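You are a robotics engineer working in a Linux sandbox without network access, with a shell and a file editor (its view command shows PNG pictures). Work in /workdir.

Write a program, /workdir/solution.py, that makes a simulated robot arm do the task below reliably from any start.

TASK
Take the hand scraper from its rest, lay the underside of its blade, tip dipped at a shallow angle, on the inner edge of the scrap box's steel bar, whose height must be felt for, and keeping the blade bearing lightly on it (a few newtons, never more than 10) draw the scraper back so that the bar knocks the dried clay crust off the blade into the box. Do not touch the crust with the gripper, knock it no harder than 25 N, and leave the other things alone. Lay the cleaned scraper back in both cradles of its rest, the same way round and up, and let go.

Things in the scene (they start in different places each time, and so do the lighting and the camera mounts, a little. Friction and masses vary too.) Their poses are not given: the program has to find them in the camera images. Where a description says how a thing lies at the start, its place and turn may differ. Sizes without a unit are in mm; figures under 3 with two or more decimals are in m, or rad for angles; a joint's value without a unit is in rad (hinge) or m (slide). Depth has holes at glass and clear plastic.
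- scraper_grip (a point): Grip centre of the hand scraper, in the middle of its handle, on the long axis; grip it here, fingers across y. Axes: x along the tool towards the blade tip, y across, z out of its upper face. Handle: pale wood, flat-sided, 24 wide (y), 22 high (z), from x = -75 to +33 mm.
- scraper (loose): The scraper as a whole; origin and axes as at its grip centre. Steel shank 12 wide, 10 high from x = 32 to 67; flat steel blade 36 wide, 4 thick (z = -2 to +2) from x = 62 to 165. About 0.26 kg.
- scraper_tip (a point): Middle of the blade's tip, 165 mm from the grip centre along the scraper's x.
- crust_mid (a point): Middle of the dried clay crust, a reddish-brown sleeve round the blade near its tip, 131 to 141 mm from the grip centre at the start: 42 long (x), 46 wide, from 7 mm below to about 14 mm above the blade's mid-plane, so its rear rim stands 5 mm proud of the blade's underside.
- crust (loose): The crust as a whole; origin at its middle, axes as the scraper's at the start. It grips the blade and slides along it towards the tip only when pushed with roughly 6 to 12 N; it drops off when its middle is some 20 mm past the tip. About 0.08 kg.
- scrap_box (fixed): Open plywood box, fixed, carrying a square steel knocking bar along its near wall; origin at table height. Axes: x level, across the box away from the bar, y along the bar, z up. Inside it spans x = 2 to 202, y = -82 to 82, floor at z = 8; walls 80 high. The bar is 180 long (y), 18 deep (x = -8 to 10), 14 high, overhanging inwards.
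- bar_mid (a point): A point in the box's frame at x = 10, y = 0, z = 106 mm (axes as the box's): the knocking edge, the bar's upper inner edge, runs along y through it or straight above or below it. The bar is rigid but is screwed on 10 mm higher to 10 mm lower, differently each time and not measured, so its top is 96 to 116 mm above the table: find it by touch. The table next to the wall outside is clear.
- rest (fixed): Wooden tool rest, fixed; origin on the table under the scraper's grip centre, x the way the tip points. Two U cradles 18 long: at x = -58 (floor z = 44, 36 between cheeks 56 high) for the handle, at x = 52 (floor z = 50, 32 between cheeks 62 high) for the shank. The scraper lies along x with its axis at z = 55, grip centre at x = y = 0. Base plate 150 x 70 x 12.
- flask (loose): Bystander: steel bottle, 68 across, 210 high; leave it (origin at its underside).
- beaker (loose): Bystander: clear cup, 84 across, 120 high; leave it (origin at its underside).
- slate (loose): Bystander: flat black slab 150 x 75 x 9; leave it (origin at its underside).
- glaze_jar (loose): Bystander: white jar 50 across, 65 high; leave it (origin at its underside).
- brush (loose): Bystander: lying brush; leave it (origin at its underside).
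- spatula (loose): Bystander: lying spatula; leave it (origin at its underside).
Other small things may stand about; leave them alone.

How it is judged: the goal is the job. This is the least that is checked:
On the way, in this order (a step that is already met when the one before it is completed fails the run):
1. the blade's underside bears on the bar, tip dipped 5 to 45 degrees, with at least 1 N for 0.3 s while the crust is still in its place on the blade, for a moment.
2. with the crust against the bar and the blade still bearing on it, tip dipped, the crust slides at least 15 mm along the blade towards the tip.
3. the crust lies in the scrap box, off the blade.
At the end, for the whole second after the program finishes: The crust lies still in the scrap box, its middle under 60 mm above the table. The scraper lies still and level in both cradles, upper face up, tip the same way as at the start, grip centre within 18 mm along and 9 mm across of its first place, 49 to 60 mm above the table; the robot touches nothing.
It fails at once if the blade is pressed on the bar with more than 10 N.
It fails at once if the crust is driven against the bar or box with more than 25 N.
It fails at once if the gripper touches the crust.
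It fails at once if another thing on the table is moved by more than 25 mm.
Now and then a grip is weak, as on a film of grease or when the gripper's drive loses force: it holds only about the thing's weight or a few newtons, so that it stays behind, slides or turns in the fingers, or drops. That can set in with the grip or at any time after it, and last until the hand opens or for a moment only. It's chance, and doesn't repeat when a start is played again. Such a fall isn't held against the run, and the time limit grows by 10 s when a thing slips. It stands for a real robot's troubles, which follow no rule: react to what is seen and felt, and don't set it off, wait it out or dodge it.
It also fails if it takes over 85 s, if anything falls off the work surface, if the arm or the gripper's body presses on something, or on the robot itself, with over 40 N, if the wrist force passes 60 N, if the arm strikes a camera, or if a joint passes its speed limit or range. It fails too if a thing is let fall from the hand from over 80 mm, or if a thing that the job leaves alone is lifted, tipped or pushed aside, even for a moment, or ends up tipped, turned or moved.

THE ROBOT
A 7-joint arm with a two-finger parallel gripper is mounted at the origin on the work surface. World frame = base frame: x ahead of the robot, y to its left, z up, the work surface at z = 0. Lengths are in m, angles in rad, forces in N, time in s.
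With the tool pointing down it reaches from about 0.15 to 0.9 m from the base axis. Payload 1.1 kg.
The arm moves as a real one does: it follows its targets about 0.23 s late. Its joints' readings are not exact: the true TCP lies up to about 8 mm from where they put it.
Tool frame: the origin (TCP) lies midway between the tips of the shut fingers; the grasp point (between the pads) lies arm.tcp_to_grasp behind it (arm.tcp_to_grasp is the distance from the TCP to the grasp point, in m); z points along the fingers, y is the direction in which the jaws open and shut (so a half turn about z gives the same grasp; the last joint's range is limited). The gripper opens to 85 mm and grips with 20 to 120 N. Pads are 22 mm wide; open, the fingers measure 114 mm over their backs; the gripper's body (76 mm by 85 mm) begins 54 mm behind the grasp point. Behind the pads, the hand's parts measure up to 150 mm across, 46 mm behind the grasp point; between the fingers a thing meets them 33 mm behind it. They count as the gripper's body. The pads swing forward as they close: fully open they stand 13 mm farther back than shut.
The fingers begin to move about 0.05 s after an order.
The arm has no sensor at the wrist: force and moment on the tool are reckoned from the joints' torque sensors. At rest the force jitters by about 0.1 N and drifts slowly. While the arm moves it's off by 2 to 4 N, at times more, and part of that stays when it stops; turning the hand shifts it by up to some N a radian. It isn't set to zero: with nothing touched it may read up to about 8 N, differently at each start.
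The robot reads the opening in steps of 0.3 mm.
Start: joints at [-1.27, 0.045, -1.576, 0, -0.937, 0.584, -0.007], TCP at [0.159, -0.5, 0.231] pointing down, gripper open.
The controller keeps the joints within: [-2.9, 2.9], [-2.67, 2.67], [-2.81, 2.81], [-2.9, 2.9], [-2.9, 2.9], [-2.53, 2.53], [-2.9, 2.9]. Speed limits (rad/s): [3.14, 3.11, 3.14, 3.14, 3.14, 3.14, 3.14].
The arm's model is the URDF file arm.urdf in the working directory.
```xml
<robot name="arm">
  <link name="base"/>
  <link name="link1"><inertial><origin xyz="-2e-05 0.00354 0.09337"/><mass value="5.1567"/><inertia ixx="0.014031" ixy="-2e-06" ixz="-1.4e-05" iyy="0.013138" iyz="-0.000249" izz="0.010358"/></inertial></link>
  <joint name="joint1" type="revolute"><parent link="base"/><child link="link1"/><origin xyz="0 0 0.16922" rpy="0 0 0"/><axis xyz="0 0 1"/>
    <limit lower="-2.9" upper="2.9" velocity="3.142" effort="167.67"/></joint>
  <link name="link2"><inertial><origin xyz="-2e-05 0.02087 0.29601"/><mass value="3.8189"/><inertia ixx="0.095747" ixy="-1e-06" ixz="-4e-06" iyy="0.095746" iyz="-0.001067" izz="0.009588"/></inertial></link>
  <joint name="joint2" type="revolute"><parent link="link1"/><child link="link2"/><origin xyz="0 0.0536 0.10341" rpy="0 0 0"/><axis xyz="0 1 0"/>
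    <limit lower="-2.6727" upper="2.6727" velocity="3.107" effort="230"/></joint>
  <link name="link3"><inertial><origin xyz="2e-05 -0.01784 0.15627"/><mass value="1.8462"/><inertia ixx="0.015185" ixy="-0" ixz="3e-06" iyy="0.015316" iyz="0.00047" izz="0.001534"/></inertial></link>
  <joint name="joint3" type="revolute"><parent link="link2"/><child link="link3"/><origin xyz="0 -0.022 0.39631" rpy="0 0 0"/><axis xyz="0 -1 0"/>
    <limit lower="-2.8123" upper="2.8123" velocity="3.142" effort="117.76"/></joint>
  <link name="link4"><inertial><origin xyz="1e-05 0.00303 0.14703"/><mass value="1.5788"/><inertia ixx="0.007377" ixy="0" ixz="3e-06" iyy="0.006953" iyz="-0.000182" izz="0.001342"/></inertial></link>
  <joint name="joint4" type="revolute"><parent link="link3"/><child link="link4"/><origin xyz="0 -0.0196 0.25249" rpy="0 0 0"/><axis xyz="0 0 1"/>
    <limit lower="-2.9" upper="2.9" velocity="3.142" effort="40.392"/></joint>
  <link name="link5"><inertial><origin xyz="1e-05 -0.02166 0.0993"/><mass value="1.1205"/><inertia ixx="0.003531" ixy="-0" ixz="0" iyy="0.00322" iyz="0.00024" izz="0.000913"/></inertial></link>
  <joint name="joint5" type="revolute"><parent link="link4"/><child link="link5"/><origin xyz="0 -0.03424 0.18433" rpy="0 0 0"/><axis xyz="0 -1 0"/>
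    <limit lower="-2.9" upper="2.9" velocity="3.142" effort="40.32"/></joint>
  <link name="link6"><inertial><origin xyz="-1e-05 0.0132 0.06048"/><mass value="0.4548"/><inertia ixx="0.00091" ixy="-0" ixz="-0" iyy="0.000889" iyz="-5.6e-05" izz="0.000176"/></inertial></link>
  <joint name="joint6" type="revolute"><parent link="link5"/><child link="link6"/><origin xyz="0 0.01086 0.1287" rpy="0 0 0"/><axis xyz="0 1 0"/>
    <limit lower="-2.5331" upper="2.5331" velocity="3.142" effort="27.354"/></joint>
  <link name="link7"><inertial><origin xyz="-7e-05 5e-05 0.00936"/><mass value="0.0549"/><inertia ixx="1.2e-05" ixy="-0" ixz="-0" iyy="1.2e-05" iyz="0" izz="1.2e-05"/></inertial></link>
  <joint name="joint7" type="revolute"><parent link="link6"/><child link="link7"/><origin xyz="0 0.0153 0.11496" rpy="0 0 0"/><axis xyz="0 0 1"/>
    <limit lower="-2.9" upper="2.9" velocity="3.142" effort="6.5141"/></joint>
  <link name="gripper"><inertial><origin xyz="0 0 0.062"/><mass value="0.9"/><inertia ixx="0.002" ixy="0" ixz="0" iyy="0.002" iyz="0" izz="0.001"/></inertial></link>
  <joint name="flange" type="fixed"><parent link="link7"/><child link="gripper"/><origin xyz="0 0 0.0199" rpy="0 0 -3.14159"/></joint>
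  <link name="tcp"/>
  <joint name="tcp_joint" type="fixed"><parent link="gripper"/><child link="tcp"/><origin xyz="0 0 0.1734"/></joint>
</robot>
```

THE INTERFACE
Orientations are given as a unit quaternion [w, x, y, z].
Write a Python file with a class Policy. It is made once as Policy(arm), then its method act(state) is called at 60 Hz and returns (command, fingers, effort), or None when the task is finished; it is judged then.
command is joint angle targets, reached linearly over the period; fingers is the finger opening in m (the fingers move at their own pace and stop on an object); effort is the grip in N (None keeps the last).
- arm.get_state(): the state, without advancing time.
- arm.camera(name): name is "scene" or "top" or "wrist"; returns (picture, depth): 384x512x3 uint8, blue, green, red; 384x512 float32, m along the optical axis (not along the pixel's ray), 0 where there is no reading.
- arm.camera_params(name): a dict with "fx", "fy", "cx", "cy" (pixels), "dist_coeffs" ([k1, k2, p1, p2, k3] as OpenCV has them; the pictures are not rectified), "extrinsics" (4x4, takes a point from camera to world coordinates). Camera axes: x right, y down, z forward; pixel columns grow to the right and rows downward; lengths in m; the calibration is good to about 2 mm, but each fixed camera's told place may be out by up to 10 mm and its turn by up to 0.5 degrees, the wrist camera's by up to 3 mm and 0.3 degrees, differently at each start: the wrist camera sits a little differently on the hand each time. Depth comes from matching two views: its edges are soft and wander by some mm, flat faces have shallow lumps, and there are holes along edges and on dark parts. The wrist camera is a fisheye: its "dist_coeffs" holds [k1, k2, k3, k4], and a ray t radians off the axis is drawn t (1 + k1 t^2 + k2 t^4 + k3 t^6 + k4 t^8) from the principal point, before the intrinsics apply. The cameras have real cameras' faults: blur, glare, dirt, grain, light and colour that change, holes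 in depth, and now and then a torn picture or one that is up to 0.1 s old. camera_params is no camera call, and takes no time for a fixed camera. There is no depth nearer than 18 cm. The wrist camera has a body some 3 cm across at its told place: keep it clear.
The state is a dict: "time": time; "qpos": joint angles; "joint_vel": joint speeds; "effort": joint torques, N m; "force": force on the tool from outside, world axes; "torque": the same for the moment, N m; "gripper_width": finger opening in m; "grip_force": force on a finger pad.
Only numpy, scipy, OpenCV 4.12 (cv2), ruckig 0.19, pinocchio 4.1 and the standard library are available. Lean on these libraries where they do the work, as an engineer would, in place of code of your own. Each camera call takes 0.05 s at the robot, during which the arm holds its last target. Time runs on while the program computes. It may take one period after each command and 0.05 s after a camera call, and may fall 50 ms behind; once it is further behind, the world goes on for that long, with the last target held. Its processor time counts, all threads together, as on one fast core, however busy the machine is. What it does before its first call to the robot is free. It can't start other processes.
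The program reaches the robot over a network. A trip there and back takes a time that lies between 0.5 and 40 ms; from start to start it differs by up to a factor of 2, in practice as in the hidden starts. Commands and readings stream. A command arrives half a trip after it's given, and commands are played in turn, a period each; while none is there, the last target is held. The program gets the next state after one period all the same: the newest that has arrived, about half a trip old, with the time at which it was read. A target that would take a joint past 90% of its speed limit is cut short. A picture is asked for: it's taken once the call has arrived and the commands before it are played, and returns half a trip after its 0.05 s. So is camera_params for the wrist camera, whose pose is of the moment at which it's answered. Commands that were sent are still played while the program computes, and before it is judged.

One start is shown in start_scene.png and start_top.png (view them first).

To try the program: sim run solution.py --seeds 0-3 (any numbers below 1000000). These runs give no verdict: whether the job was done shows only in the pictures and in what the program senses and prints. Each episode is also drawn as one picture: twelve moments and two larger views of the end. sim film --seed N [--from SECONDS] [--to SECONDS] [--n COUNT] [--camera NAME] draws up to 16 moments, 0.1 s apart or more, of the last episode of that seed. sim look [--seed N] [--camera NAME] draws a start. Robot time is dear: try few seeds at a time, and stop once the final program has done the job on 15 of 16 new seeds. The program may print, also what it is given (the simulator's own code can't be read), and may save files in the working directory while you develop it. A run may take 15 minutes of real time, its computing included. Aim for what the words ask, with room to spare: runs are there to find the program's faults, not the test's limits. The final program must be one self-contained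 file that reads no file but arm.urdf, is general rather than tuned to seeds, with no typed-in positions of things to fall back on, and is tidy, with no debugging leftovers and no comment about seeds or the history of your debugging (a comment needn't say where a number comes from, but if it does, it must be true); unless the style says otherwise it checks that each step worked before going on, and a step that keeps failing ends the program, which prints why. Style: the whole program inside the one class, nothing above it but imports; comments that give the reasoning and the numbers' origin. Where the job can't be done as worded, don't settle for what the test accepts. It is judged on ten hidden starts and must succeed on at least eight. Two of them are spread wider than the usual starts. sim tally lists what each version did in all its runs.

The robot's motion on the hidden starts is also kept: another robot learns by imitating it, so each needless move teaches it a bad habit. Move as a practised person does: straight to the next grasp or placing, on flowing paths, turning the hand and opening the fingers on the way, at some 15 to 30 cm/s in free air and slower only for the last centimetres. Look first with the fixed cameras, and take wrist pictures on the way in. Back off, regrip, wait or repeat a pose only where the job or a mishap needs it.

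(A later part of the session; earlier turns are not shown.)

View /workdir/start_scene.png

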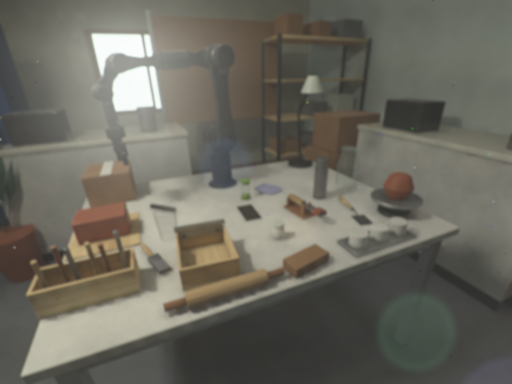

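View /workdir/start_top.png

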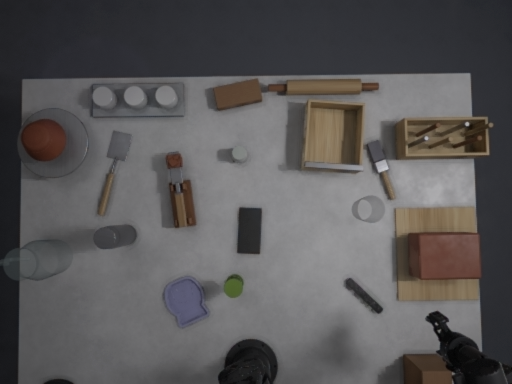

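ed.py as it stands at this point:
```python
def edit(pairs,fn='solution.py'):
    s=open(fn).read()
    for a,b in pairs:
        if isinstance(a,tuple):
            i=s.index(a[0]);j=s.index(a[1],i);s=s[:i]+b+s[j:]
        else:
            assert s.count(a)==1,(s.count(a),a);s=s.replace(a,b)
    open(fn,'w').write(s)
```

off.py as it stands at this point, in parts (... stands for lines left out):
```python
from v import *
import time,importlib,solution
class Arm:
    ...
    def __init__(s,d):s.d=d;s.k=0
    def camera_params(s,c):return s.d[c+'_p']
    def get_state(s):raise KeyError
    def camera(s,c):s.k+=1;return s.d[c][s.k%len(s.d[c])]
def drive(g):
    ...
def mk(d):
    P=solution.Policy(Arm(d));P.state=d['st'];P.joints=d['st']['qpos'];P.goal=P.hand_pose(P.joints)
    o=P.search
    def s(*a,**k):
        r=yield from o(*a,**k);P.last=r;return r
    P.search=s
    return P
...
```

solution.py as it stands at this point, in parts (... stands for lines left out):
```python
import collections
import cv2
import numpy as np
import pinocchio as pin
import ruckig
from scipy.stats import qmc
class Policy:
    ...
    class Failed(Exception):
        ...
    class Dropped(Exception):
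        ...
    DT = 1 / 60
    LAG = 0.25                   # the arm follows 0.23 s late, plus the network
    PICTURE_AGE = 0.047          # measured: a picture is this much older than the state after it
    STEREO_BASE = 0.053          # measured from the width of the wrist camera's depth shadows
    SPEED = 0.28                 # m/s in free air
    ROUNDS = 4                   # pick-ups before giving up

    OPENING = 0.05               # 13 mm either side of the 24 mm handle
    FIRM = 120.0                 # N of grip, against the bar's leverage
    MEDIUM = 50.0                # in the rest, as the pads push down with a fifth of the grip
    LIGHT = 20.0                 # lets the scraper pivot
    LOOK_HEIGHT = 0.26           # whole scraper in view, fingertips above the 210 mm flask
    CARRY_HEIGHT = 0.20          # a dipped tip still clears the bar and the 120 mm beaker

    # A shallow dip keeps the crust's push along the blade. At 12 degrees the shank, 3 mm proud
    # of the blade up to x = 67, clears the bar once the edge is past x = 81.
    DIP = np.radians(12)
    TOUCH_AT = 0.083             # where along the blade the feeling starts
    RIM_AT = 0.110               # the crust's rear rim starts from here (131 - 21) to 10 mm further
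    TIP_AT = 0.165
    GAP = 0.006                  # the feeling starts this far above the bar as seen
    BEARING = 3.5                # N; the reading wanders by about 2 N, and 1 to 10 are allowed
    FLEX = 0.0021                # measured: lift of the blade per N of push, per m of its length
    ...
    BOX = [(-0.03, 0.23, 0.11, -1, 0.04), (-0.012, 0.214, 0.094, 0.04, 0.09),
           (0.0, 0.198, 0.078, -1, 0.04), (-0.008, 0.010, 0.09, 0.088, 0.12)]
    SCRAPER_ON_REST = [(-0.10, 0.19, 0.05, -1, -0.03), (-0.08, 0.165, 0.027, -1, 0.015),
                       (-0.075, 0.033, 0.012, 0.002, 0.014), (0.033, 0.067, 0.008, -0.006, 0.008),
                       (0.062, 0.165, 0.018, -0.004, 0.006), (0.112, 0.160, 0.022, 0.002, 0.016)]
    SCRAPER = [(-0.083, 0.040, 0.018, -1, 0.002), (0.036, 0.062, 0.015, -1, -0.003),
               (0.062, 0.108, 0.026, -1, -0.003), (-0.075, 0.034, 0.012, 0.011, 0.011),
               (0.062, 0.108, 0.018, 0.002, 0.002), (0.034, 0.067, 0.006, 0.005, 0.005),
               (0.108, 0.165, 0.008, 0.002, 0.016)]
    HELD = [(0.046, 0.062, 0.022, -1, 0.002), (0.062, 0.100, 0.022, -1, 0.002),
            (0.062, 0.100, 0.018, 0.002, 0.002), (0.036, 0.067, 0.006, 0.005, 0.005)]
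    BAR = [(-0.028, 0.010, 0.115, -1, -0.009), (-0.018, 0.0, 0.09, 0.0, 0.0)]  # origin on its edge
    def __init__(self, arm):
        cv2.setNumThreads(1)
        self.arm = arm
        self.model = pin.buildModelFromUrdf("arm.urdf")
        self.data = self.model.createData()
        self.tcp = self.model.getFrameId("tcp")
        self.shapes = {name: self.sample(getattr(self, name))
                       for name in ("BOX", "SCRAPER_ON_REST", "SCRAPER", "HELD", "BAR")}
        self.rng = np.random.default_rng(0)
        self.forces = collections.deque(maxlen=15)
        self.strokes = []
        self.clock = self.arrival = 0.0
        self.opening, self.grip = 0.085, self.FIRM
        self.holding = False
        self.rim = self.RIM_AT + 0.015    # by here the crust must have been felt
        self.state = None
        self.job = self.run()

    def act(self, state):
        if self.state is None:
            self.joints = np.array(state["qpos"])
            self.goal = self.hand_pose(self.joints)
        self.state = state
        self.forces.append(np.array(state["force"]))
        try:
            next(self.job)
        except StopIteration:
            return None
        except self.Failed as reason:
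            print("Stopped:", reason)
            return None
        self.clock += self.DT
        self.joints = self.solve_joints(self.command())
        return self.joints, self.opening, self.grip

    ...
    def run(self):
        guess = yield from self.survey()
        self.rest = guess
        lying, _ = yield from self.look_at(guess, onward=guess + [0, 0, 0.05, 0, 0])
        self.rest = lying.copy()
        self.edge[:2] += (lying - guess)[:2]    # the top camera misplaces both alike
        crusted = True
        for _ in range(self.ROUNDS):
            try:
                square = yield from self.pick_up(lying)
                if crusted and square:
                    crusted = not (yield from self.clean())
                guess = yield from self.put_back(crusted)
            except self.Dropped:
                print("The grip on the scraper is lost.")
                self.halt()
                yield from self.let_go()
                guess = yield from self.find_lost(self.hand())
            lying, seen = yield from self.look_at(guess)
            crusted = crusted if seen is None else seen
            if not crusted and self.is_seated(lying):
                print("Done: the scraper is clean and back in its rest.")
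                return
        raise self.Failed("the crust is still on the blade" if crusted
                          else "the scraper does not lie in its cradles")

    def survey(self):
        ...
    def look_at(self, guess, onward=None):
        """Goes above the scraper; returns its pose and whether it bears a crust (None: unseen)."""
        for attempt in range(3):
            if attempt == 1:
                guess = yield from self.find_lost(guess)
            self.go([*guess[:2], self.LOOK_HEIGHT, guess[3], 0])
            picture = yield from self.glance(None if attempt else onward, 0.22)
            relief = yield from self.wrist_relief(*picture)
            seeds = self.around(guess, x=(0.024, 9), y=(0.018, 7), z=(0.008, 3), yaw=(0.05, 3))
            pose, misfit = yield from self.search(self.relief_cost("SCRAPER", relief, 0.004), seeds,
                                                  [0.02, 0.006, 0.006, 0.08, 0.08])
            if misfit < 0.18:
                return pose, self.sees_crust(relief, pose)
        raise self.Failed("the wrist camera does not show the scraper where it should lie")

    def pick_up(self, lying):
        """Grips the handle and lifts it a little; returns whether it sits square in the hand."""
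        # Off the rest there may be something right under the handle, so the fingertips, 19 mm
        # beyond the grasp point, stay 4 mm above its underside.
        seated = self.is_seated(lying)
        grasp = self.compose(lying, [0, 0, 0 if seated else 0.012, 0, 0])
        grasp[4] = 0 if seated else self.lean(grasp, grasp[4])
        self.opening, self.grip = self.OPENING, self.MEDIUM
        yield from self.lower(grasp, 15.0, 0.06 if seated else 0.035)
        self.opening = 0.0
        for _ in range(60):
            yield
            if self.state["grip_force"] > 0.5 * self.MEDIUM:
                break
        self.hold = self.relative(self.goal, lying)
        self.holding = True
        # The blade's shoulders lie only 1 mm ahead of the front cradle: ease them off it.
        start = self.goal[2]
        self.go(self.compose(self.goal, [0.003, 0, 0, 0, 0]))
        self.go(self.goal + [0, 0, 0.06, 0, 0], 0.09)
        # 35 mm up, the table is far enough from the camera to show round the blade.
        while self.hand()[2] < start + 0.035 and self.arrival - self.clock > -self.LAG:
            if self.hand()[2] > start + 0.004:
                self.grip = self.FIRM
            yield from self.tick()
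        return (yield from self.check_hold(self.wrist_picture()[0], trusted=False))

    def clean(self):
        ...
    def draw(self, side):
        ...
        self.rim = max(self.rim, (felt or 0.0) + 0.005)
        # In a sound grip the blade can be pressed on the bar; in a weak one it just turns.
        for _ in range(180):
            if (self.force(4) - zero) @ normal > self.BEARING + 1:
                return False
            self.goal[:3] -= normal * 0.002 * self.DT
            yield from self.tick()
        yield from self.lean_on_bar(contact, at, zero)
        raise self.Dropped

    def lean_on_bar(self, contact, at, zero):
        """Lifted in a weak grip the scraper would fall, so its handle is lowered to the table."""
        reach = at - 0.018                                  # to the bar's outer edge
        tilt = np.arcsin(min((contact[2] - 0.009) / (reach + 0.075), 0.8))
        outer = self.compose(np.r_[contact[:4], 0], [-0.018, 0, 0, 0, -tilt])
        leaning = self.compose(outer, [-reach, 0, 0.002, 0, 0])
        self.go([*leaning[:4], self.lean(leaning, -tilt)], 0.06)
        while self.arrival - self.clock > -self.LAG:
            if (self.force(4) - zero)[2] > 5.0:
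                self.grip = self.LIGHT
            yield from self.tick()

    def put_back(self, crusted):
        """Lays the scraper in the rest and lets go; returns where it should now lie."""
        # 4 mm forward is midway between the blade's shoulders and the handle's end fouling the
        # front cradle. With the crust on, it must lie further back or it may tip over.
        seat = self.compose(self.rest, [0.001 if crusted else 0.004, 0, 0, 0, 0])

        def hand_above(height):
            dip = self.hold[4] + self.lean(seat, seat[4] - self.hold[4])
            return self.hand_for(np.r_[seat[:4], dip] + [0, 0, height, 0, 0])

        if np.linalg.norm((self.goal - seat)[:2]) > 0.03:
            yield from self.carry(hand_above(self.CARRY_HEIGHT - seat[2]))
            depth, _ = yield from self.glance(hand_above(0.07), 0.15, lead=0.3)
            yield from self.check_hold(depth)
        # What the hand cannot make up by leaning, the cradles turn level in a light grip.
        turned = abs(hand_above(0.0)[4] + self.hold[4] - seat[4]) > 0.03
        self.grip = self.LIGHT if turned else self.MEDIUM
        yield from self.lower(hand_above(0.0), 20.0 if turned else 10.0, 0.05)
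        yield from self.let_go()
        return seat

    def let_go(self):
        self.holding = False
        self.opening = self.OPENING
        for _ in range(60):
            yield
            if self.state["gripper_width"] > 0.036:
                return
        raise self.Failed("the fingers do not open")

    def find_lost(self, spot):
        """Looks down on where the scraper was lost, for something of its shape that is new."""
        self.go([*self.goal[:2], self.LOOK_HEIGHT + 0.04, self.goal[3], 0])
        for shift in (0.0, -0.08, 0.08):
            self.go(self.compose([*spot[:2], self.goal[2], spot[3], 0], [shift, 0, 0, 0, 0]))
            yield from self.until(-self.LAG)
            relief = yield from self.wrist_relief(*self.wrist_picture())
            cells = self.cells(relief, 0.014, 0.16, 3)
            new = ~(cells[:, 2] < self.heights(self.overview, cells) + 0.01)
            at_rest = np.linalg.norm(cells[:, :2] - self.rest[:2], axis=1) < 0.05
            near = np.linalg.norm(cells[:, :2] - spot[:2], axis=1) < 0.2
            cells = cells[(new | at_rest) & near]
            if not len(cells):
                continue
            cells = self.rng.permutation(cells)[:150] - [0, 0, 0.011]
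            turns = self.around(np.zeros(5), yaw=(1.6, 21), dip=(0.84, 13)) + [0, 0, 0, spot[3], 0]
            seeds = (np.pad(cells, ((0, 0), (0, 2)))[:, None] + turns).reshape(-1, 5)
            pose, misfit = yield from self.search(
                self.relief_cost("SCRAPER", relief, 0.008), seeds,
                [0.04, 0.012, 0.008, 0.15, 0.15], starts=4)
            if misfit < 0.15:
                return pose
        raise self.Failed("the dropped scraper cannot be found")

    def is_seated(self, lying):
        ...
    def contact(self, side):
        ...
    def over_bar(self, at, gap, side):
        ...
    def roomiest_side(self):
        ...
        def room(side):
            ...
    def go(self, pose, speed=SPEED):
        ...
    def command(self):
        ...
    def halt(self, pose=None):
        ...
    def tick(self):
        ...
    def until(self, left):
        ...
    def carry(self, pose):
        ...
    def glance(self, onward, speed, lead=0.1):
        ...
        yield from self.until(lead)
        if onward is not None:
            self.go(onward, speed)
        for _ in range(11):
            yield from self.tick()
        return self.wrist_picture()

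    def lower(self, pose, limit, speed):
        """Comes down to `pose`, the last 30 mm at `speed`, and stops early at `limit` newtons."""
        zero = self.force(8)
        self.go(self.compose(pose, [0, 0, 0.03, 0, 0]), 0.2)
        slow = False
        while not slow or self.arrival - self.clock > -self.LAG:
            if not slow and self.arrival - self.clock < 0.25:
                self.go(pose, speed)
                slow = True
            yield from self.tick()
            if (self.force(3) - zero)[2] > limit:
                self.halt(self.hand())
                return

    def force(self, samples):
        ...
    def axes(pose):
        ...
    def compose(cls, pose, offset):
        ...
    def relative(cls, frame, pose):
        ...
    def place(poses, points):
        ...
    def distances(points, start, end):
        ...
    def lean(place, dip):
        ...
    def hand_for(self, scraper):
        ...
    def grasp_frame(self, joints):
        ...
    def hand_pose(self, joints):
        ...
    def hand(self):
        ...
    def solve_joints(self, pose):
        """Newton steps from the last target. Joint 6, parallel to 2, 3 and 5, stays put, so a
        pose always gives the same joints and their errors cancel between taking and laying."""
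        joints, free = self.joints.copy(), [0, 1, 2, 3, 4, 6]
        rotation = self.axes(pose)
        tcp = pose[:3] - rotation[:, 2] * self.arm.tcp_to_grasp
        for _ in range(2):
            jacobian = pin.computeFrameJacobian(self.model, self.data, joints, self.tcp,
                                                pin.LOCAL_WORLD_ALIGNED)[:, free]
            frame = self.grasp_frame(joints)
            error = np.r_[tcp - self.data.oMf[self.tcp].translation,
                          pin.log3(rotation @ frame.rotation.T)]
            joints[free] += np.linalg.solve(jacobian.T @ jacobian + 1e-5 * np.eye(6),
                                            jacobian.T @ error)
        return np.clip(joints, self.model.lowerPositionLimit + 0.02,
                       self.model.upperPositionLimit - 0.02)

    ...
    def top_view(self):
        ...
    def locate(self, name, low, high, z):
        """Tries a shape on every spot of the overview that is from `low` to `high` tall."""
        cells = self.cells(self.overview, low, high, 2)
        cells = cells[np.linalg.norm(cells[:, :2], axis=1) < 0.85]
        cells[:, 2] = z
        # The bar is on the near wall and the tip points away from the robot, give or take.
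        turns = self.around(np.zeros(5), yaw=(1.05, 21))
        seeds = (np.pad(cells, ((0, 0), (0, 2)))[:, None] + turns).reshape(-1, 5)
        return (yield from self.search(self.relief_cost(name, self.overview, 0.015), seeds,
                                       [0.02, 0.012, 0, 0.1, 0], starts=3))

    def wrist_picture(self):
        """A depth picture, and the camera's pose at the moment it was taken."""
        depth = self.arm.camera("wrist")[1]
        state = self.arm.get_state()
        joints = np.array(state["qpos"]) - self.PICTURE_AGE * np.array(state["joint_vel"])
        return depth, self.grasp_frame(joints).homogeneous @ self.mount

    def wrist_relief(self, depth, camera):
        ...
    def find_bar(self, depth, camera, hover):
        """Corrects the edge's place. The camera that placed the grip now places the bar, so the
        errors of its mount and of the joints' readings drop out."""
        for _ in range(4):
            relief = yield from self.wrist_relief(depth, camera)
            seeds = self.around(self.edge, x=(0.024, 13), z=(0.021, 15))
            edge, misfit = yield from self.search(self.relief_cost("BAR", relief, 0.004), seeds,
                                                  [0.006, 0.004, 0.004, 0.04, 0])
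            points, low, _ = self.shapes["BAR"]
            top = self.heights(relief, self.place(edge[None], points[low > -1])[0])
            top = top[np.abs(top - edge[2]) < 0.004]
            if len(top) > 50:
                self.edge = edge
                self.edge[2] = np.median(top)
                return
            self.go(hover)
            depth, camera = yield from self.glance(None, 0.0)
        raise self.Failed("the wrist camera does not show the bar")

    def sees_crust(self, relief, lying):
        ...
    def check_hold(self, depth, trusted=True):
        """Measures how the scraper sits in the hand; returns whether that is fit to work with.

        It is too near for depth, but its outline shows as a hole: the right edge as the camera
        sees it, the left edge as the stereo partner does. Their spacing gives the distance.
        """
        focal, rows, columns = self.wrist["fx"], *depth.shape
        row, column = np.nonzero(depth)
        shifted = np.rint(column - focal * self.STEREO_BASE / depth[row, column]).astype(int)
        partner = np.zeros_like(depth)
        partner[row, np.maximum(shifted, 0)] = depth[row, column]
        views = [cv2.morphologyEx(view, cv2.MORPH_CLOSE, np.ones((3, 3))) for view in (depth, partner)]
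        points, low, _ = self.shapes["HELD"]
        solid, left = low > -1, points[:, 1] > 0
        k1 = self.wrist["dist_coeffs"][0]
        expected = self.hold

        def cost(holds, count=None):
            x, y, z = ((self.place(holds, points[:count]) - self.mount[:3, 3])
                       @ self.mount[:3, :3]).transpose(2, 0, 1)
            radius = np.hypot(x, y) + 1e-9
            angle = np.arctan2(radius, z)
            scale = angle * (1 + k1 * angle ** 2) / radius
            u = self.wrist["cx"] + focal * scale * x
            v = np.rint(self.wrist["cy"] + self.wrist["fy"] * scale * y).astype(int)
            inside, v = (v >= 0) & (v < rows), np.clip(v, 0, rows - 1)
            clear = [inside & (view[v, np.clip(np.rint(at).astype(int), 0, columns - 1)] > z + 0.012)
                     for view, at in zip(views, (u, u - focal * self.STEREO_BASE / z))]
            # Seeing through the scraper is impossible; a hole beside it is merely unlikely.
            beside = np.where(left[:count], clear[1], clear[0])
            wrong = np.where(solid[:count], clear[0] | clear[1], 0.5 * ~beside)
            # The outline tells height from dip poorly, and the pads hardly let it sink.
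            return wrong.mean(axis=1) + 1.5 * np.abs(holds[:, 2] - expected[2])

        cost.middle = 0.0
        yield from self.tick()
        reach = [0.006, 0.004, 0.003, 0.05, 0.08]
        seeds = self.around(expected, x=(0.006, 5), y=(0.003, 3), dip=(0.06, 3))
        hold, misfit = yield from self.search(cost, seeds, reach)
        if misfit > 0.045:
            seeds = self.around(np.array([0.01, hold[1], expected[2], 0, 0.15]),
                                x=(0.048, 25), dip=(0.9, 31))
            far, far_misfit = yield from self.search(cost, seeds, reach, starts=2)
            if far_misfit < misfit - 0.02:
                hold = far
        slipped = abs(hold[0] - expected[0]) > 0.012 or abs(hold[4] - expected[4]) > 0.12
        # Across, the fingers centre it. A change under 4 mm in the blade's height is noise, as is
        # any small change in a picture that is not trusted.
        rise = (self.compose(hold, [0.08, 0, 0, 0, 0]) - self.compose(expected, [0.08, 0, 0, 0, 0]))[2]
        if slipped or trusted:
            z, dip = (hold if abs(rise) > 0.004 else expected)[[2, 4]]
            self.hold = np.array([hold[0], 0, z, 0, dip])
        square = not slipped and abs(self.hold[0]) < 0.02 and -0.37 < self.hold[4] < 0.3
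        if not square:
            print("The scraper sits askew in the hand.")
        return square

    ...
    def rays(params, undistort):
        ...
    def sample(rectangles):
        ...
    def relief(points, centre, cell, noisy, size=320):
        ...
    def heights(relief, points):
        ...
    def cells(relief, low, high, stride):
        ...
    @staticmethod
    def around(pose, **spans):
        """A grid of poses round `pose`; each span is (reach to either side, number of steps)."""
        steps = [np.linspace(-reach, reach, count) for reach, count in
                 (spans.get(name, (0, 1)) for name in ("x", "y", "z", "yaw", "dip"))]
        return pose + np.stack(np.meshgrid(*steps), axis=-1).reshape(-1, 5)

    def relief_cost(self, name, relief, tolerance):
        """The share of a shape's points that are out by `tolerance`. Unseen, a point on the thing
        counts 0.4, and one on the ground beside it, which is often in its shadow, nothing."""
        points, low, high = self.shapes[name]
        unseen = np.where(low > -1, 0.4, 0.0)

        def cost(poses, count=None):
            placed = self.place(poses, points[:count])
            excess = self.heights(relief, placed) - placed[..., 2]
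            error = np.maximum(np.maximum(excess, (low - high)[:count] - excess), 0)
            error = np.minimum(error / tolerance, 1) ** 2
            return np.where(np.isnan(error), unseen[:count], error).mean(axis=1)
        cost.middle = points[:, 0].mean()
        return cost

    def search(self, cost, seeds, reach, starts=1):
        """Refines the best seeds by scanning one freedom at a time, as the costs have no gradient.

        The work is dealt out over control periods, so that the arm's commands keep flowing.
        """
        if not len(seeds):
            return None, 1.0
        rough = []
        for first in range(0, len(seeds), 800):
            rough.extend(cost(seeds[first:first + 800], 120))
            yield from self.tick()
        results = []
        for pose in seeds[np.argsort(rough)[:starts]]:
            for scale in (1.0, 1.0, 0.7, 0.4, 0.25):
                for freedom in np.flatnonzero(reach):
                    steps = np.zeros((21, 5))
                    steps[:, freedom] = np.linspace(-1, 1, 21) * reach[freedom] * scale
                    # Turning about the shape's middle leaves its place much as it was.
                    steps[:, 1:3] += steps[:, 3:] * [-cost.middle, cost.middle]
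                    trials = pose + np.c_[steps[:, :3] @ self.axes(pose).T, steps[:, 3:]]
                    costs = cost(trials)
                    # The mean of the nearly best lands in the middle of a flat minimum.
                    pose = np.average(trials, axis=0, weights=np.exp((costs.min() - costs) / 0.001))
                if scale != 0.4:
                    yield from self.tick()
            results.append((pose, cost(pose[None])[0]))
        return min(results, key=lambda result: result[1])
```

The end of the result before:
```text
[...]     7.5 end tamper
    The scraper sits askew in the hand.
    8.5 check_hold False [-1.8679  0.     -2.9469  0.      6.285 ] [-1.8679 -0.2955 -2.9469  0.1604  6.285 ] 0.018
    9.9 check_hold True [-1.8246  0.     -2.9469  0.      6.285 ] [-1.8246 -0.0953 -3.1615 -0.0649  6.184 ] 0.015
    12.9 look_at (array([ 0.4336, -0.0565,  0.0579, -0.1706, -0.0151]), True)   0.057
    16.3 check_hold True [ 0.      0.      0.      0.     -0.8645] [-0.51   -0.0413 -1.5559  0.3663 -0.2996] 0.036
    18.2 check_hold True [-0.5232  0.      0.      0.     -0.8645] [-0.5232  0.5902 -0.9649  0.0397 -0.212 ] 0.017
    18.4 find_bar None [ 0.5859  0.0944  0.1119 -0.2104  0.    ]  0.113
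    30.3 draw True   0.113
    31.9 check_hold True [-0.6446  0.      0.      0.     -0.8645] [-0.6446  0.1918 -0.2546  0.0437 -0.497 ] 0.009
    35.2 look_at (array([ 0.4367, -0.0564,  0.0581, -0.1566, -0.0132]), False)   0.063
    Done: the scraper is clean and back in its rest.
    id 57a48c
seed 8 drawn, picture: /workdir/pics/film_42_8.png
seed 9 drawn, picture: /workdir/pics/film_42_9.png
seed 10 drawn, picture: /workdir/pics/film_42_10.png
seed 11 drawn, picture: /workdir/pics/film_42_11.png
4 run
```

```bash
cd /workdir; python3 pl.py 57a48c:all d067ce:all
```

View /workdir/a.png

View /workdir/b.png

View /workdir/pics/film_42_10.png

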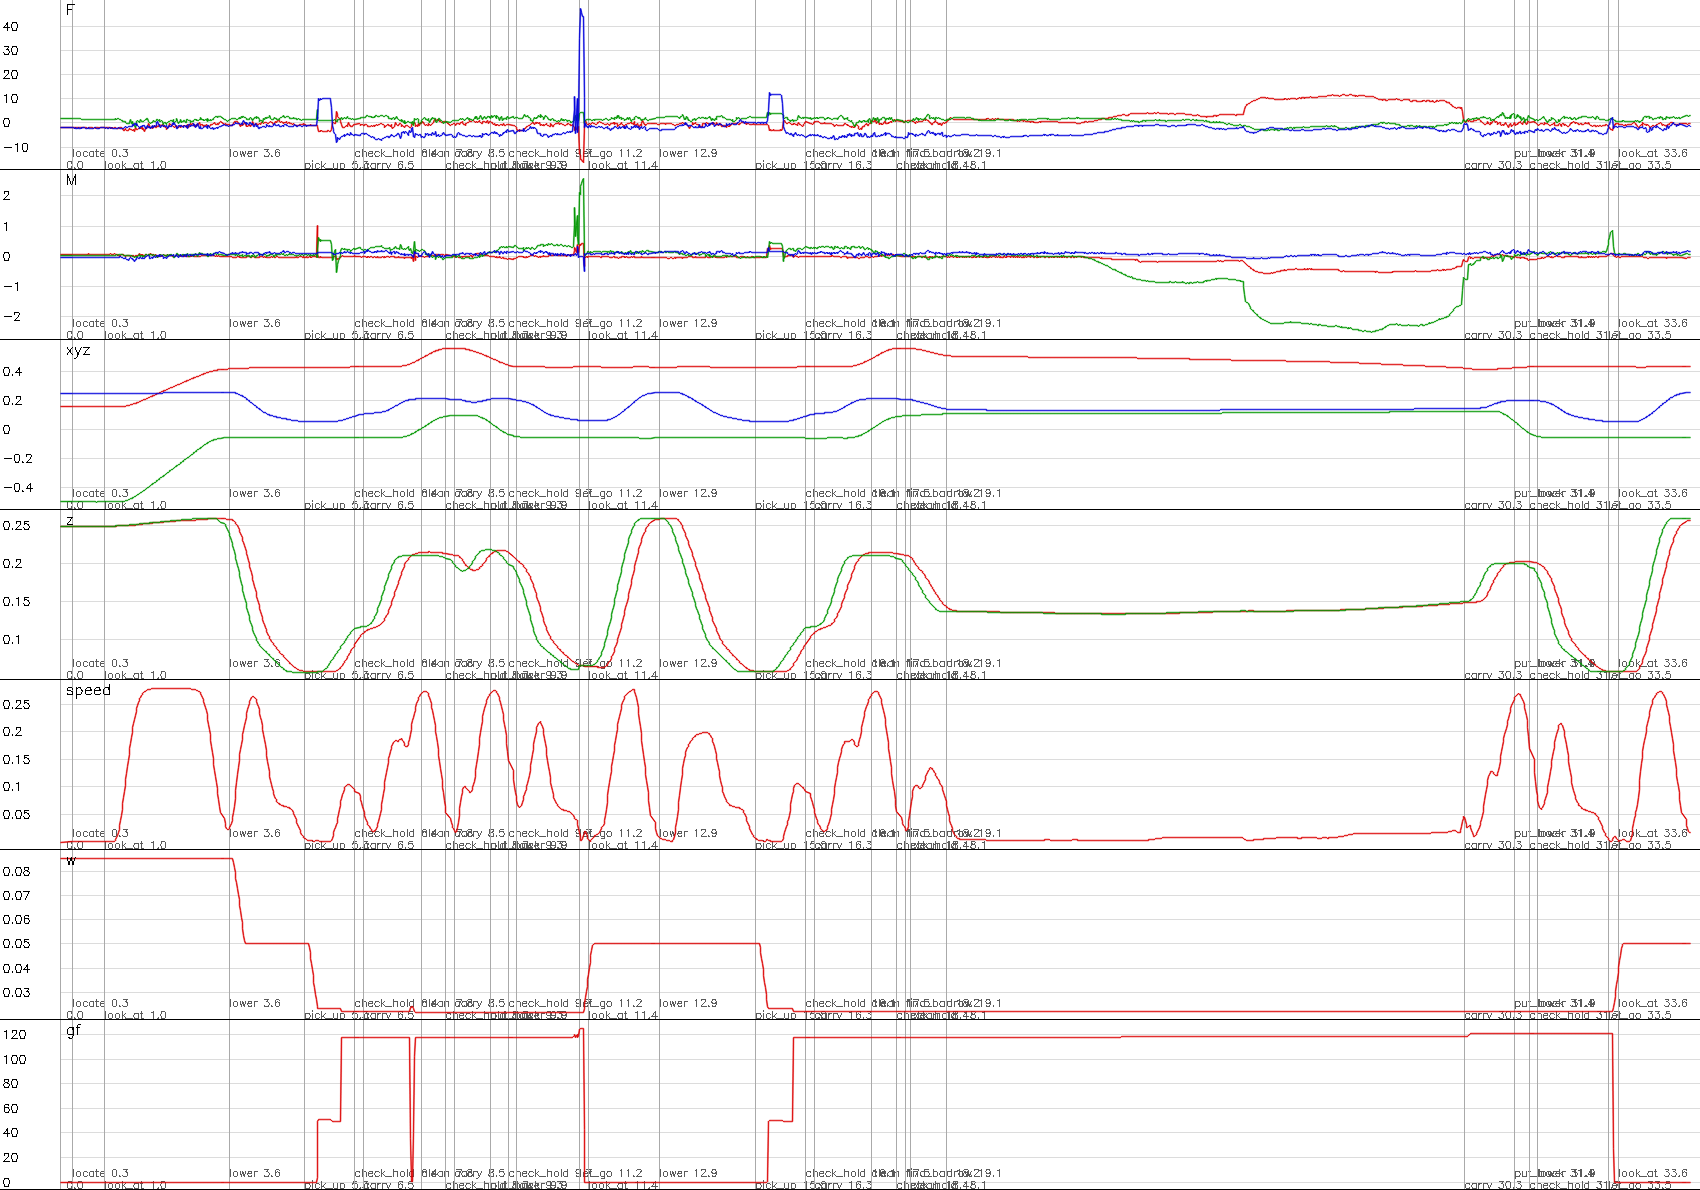

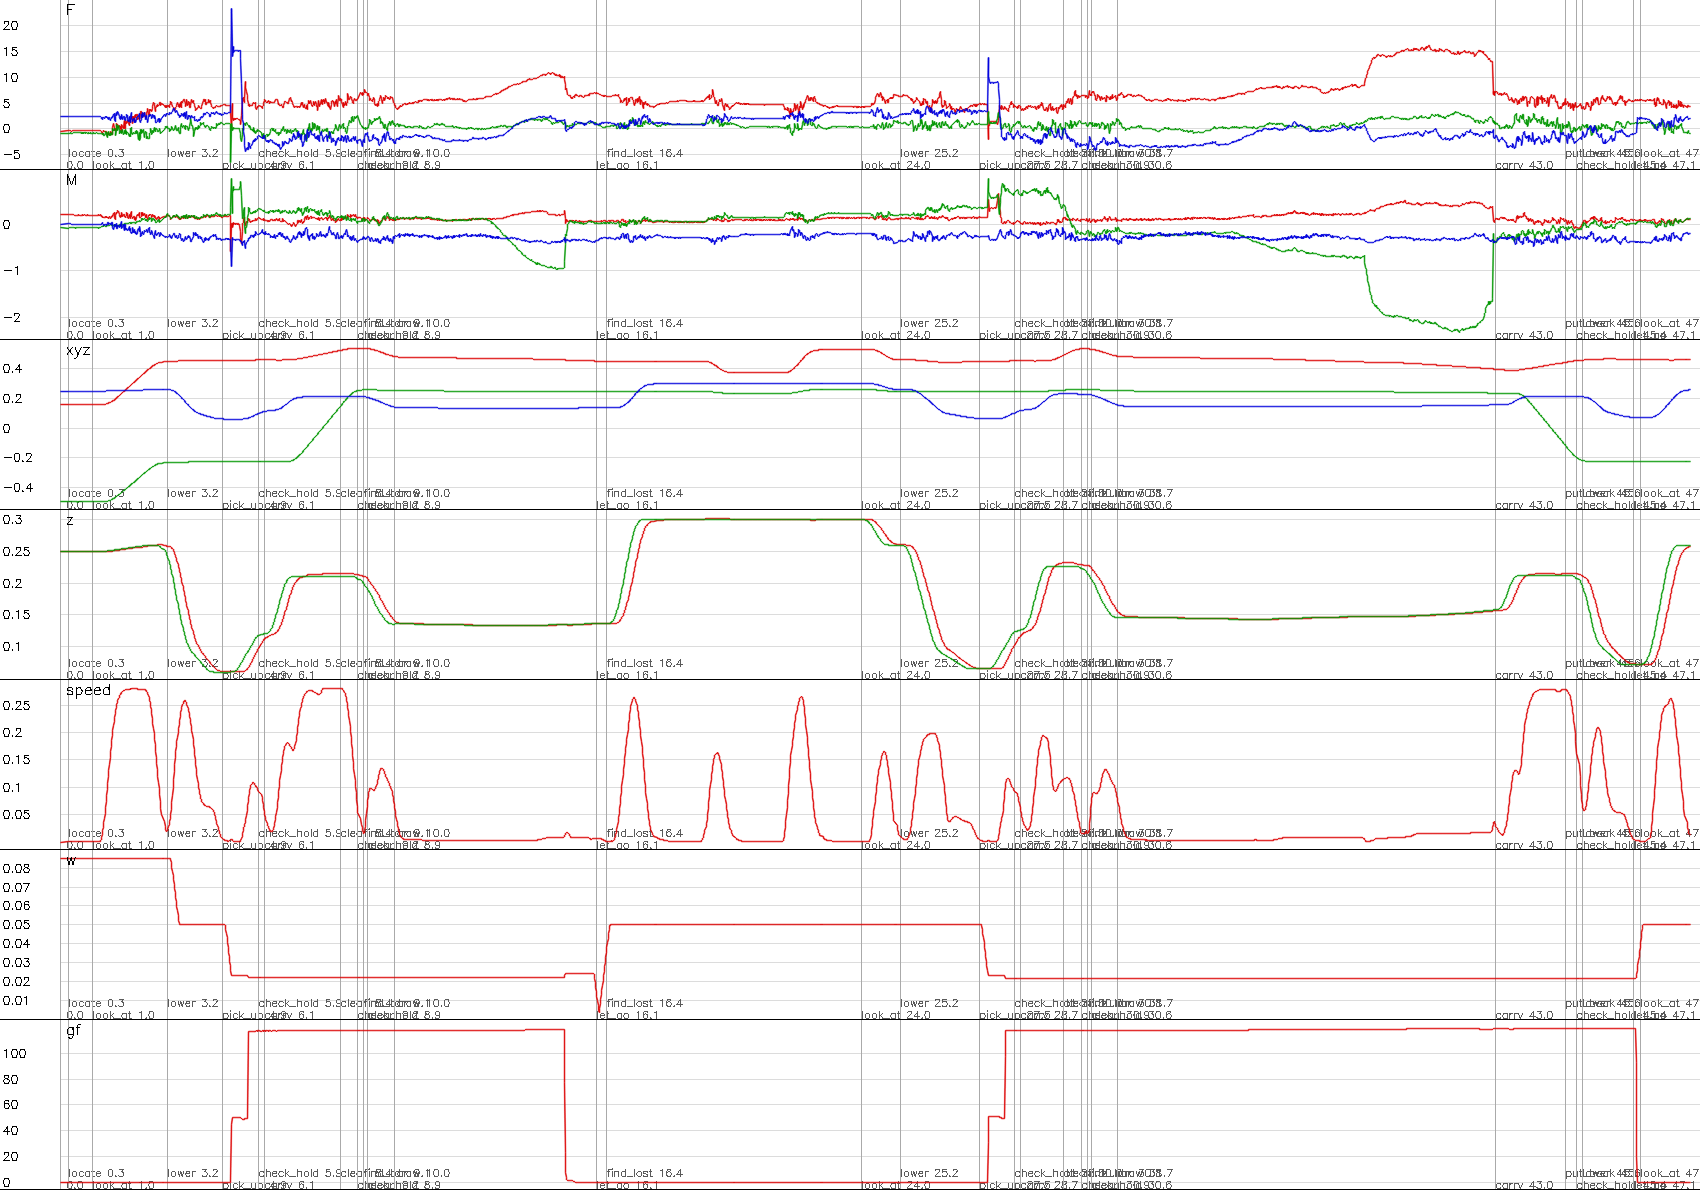

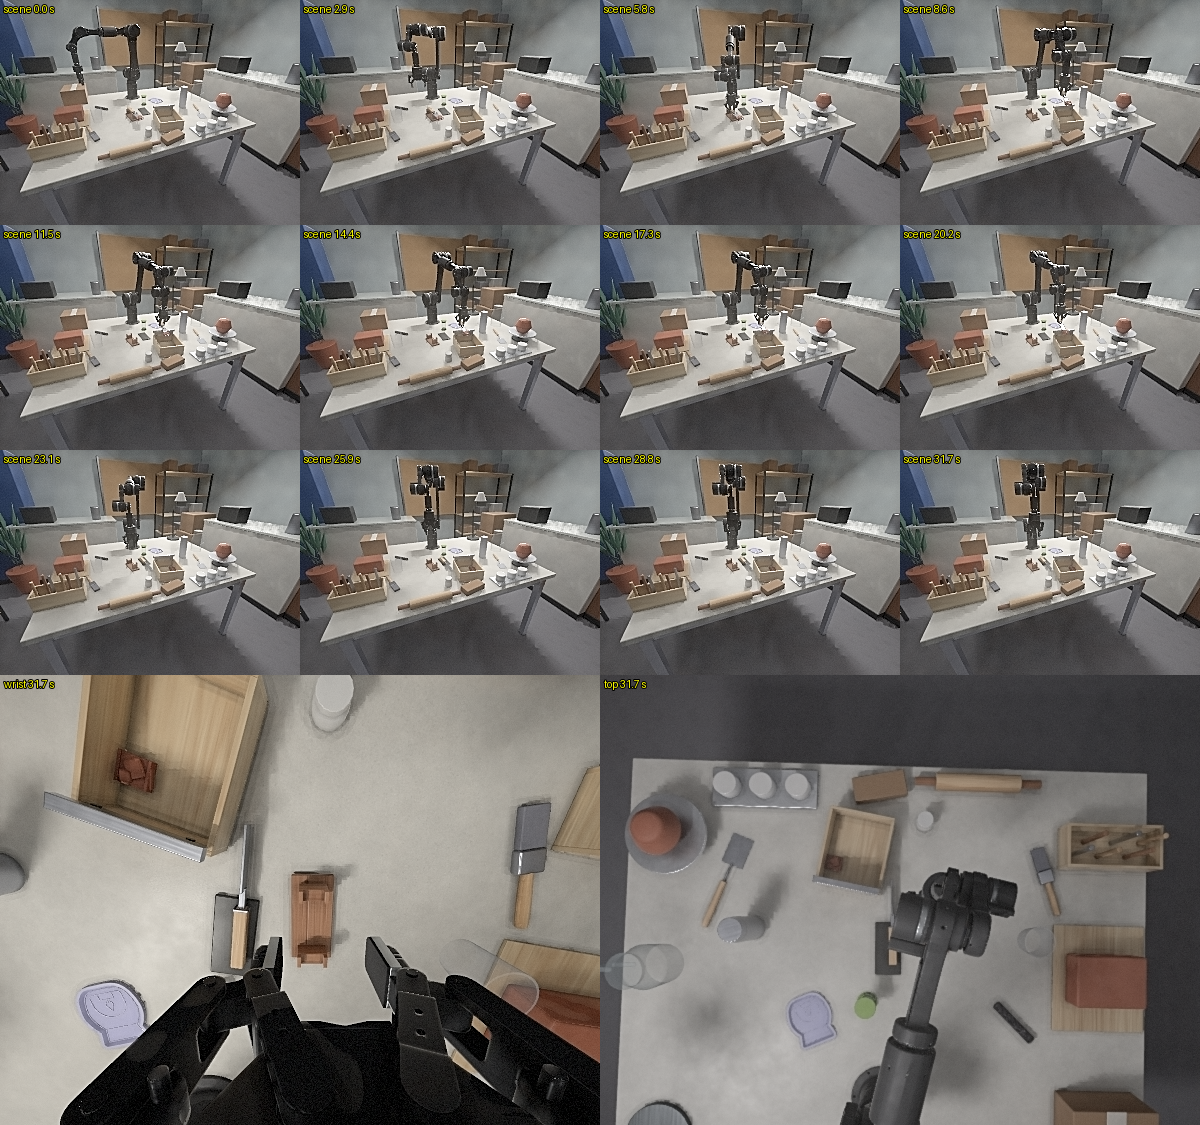

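```bash
cd /workdir; cat > z7.py <<'E'
from off import *
P=mk(D[0])
for q6 in(.2,.584,1.0,1.3):
  for z,dip in((.215,.21),(.26,0),(.3,0),(.23,.55),(.055,0)):
    P.joints=np.array([0,.2,-1.5,0,-.9,q6,0]);rm=0
    for r in np.arange(.45,.95,.005):
        p=np.array([r,0,z,0,dip])
        for _ in range(6):P.joints=P.solve_joints(p)
        if P.joints[2]>-.5:break
        rm=r
    print('%.3f'%rm,end=' ')
  print(q6,end=' | ')
  for r,z,dip in((.25,.14,.21),(.3,.06,0),(.4,.06,-.17),(.46,.06,-.35)):
    P.joints=np.array([0,.2,-1.8,0,-.9,q6,0])
    for _ in range(30):P.joints=P.solve_joints(np.array([r,0,z,0,dip]))
    print(P.joints[[1,2,4]].round(2),end=' ')
  print()
for h in('d067ce','c5781e','94da43','f9aa40','e090f2','4bd7e3'):
    e,A=load(h,'r');P.mount=e['mount'];P.wrist_rays=P.rays(e['wrist'],cv2.fisheye.undistortPoints)
    for t,ph,(dep,cam) in e['pics']:
        if ph!='find_lost':continue
        rel=drive(P.wrist_relief(dep,cam))[0];c=P.cells(rel,.014,.16,3);new=~(c[:,2]<P.heights(e['overview'],c)+.01);print(h,t,(new&(np.linalg.norm(c[:,:2]-cam[:2,3],axis=1)<.2)).sum())
E
python3 z7.py
```

```text
0.660 0.725 0.700 0.540 0.805 0.2 | [-0.29 -2.09 -1.35] [-0.33 -2.3  -0.97] [-0.22 -2.25 -0.74] [-0.22 -2.31 -0.5 ] 
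0.715 0.780 0.755 0.585 0.855 0.584 | [-0.43 -2.21 -0.99] [-0.45 -2.43 -0.58] [-0.31 -2.38 -0.31] [-0.26 -2.43 -0.04] 
0.770 0.835 0.815 0.645 0.900 1.0 | [-0.55 -2.34 -0.56] [-0.52 -2.56 -0.1 ] [-0.32 -2.51  0.22] [-0.21 -2.54  0.54] 
0.805 0.865 0.850 0.685 0.920 1.3 | [-0.6  -2.44 -0.21] [-0.51 -2.65  0.3 ] [-0.24 -2.57  0.65] [-0.09 -2.57  0.99] 
d067ce 17.775 381
d067ce 20.1417 130
d067ce 22.75 478
c5781e 17.7 323
c5781e 20.075 108
c5781e 22.4583 345
c5781e 35.425 215
94da43 22.8917 282
94da43 36.2833 168
f9aa40 22.7667 369
e090f2 20.4833 338
e090f2 33.4333 195
4bd7e3 13.4583 293
```

```bash
cd /workdir; python3 - <<'E'
from ed import edit
edit([
("    LIGHT = 20.0                 # lets the scraper pivot\n",""),
("        self.holding = False\n        self.rim","        self.holding = self.slipped = False\n        self.rim"),
("        self.holding = True\n","        self.holding, self.slipped = True, False\n"),
("        if slipped or trusted:","        self.slipped |= slipped\n        if slipped or trusted:"),
("        yield from self.lean_on_bar(contact, at, zero)\n        raise self.Dropped\n","        yield from self.lean_on_bar(contact, at, zero)\n        return False\n"),
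("                self.grip = self.LIGHT\n            yield from self.tick()\n","                self.halt(self.hand())      # it holds after all\n                return\n            yield from self.tick()\n        raise self.Dropped\n"),
(("        # What the hand cannot make up","        yield from self.let_go()\n        return seat"),'''        if self.slipped:
            # Its place in the hand is less sure now, and the hand may not be able to level it:
            # feel the way down from where the tip could first touch.
            askew = abs(hand_above(0.0)[4] + self.hold[4] - seat[4])
            yield from self.lower(hand_above(0.0), 8.0, 0.015, 0.02 + 0.1 * askew)
        else:
            yield from self.lower(hand_above(0.0), 10.0, 0.05)
'''),
('def lower(self, pose, limit, speed):\n        """Comes down to `pose`, the last 30 mm at `speed`, and stops early at `limit` newtons."""','def lower(self, pose, limit, speed, last=0.03):\n        """Comes down to `pose`, the `last` part at `speed`, and stops early at `limit` newtons."""'),
("self.compose(pose, [0, 0, 0.03, 0, 0]), 0.2)","self.compose(pose, [0, 0, last, 0, 0]), 0.2)"),
("0.06 if seated else 0.035","0.06 if seated else 0.025"),
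('''Joint 6, parallel to 2, 3 and 5, stays put, so a
        pose always gives the same joints and their errors cancel between taking and laying."""''',
'''Joint 6, parallel to 2, 3 and 5, is set by the reach,
        so a pose always gives the same joints and their errors cancel between taking and laying."""'''),
("        for _ in range(2):\n            jacobian","        # Far out it unfolds the wrist, whose axis is 290 mm above the grasp point, to spare the elbow.\n        reach = np.linalg.norm((pose[:3] + 0.29 * rotation[:, 2])[:2])\n        joints[5] = self.wrist_bend + min(18 * max(reach - 0.62, 0.0) ** 2, 0.85)\n        for _ in range(2):\n            jacobian"),
("            self.goal = self.hand_pose(self.joints)\n","            self.goal, self.wrist_bend = self.hand_pose(self.joints), self.joints[5]\n"),
# fitting interface
('''self.search(self.relief_cost("SCRAPER", relief, 0.004), seeds,
                                                  [0.02''','''self.fit("SCRAPER", relief, 0.004, seeds,
                                               [0.02'''),
('''self.search(self.relief_cost(name, self.overview, 0.015), seeds,
                                       [0.02''','''self.fit(name, self.overview, 0.015, seeds,
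                                    [0.02'''),
('''self.search(self.relief_cost("BAR", relief, 0.004), seeds,
                                                  [0.006''','''self.fit("BAR", relief, 0.004, seeds,
                                               [0.006'''),
("edge, misfit = yield","edge, _ = yield"),
("        cost.middle = 0.0\n",""),
("    def relief_cost(self, name, relief, tolerance):\n        \"\"\"The share of a shape's points that are out by `tolerance`. Unseen, a point on the thing\n        counts 0.4, and one on the ground beside it, which is often in its shadow, nothing.\"\"\"",
 "    def fit(self, name, relief, tolerance, seeds, reach, starts=1):\n        \"\"\"Returns a shape's pose in a relief, and the share of its points out by `tolerance`.\n\n        Unseen, a point on the thing counts 0.4, and one on the ground beside it, which is often\n        in its shadow, nothing.\n        \"\"\""),
("        cost.middle = points[:, 0].mean()\n        return cost\n","        return (yield from self.search(cost, seeds, reach, starts, points[:, 0].mean()))\n"),
("def search(self, cost, seeds, reach, starts=1):","def search(self, cost, seeds, reach, starts=1, middle=0.0):"),
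("[-cost.middle, cost.middle]","[-middle, middle]"),
(("            relief = yield from self.wrist_relief(*self.wrist_picture())\n            cells","        raise self.Failed(\"the dropped"),'''            relief = yield from self.wrist_relief(*self.wrist_picture())
            pose, misfit = yield from self.fit_anywhere(relief, spot)
            if misfit < 0.15:
                return pose
'''),
("    def wrist_picture(self):",'''    def fit_anywhere(self, relief, spot):
        """Tries the scraper, turned and dipped every way, on what has risen since the overview."""
        cells = self.cells(relief, 0.014, 0.16, 3)
        new = ~(cells[:, 2] < self.heights(self.overview, cells) + 0.01)
        at_rest = np.linalg.norm(cells[:, :2] - self.rest[:2], axis=1) < 0.05
        near = np.linalg.norm(cells[:, :2] - spot[:2], axis=1) < 0.2
        # The handle's top is 24 mm wide, so there is as high ground 7 mm to every side.
        sides = self.heights(relief, cells[:, None] + 0.007 * np.r_[np.eye(3)[:2], -np.eye(3)[:2]])
        broad = ~np.any(np.abs(sides - cells[:, 2:]) > 0.009, axis=1)
        cells = self.rng.permutation(cells[(new | at_rest) & near & broad])[:150] - [0, 0, 0.011]
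        turns = self.around(np.array([0, 0, 0, spot[3], 0]), yaw=(1.6, 25), dip=(0.84, 15))
        seeds = (np.pad(cells, ((0, 0), (0, 2)))[:, None] + turns).reshape(-1, 5)
        return (yield from self.fit("SCRAPER", relief, 0.008, seeds,
                                    [0.04, 0.012, 0.008, 0.15, 0.15], starts=8))

    def wrist_picture(self):'''),
("        crusted = True\n","        crusted, knocked = True, False\n"),
("                    crusted = not (yield from self.clean())\n","                    knocked = yield from self.clean()\n                    crusted = not knocked\n"),
('''                print("Done: the scraper is clean and back in its rest.")
''','''                print("Done: the crust is knocked off and the scraper is back in its rest." if knocked
                      else "The scraper is back in its rest, but the crust came off unfelt.")
'''),
])
E
sed -i 's/P.goal=P.hand_pose(P.joints)/P.goal=P.hand_pose(P.joints);P.wrist_bend=.584/' off.py
cat > z8.py <<'E'
from off import *
P=mk(D[0])
for h in('d067ce','c5781e','94da43','f9aa40','e090f2','4bd7e3','546fac','689156','9aec15'):
    e,A=load(h,'r');P.mount=e['mount'];P.wrist_rays=P.rays(e['wrist'],cv2.fisheye.undistortPoints);P.overview=e['overview'];P.rest=e['rest']
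    for t,ph,(dep,cam) in e['pics']:
        if ph!='find_lost':continue
        rel=drive(P.wrist_relief(dep,cam))[0];spot=np.r_[cam[:2,3]-[.07,0],0,0,0]
        r=[drive(P.fit_anywhere(rel,spot)) for _ in range(2)];print(h,t,[(x[0][0],round(float(x[0][1]),3),x[1]) for x in r])
E
OMP_NUM_THREADS=1 python3 z8.py | sed 's/array//g'
```

```text
d067ce 17.775 [(([ 0.4569,  0.2486,  0.0552,  0.1616, -0.6182]), 0.058, 103), (([ 0.4569,  0.2486,  0.0552,  0.1616, -0.6182]), 0.058, 103)]
d067ce 20.1417 [(([ 0.4571,  0.2515,  0.0565,  0.1625, -0.6273]), 0.107, 64), (([ 0.4571,  0.2515,  0.0565,  0.1625, -0.6273]), 0.107, 64)]
d067ce 22.75 [(([ 0.4587,  0.2482,  0.0552,  0.149 , -0.6187]), 0.078, 103), (([ 0.4587,  0.2482,  0.0552,  0.149 , -0.6187]), 0.078, 103)]
c5781e 17.7 [(([ 0.4697,  0.1868,  0.0545, -0.1892, -0.6467]), 0.057, 103), (([ 0.4697,  0.1868,  0.0545, -0.1892, -0.6467]), 0.057, 103)]
c5781e 20.075 [(([ 0.4681,  0.1894,  0.0544, -0.182 , -0.6494]), 0.119, 62), (([ 0.4681,  0.1894,  0.0544, -0.182 , -0.6494]), 0.119, 62)]
c5781e 22.4583 [(([ 0.4696,  0.1851,  0.0537, -0.1944, -0.6456]), 0.08, 103), (([ 0.4696,  0.1851,  0.0537, -0.1944, -0.6456]), 0.08, 103)]
c5781e 35.425 [(([ 0.5762, -0.1311,  0.0778, -0.1343,  0.4385]), 0.035, 82), (([ 0.5762, -0.1311,  0.0778, -0.1343,  0.4385]), 0.035, 82)]
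94da43 22.8917 [(([ 0.4859, -0.2315,  0.0531, -0.0859, -0.6092]), 0.06, 103), (([ 0.4857, -0.2315,  0.0528, -0.0859, -0.6062]), 0.06, 103)]
94da43 36.2833 [(([ 0.4722,  0.3263,  0.0804, -0.2132,  0.4264]), 0.046, 80), (([ 0.4722,  0.3263,  0.0804, -0.2132,  0.4264]), 0.046, 80)]
f9aa40 22.7667 [(([ 0.3283, -0.2736,  0.0527,  0.1719, -0.5405]), 0.053, 103), (([ 0.3275, -0.2736,  0.0524,  0.1681, -0.5402]), 0.056, 103)]
e090f2 20.4833 [(([ 0.3343,  0.2468,  0.0572, -0.027 , -0.4862]), 0.039, 103), (([ 0.3343,  0.2468,  0.0572, -0.027 , -0.4862]), 0.039, 103)]
e090f2 33.4333 [(([ 0.5269, -0.1262,  0.0843, -0.0633,  0.4534]), 0.032, 92), (([ 0.5269, -0.1262,  0.0843, -0.0633,  0.4534]), 0.032, 92)]
4bd7e3 13.4583 [(([ 0.5041, -0.2539,  0.1163, -0.2256,  0.6621]), 0.095, 98), (([ 0.5041, -0.2539,  0.1163, -0.2256,  0.6621]), 0.095, 98)]
546fac 13.2917 [(([ 0.4895, -0.218 ,  0.0142,  0.9443,  0.0121]), 0.036, 103), (([ 0.4895, -0.218 ,  0.0142,  0.9443,  0.0121]), 0.036, 103)]
689156 9.35 [(([ 0.4737, -0.0476,  0.014 , -0.2182,  0.016 ]), 0.039, 87), (([ 0.4737, -0.0476,  0.014 , -0.2182,  0.016 ]), 0.039, 87)]
9aec15 24.2167 [(([ 0.5182, -0.1022,  0.0046,  0.2333,  0.0232]), 0.199, 95), (([ 0.5182, -0.1022,  0.0046,  0.2333,  0.0232]), 0.199, 95)]
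9aec15 26.5833 [(([ 0.5018, -0.1452,  0.0051, -0.588 ,  0.0244]), 0.219, 100), (([ 0.5018, -0.1452,  0.0051, -0.588 ,  0.0244]), 0.219, 100)]
9aec15 29.2083 [(([ 0.5838,  0.0966,  0.1085,  1.4728, -0.0642]), 0.172, 77), (([ 0.5838,  0.0966,  0.1085,  1.4728, -0.0642]), 0.172, 77)]
```

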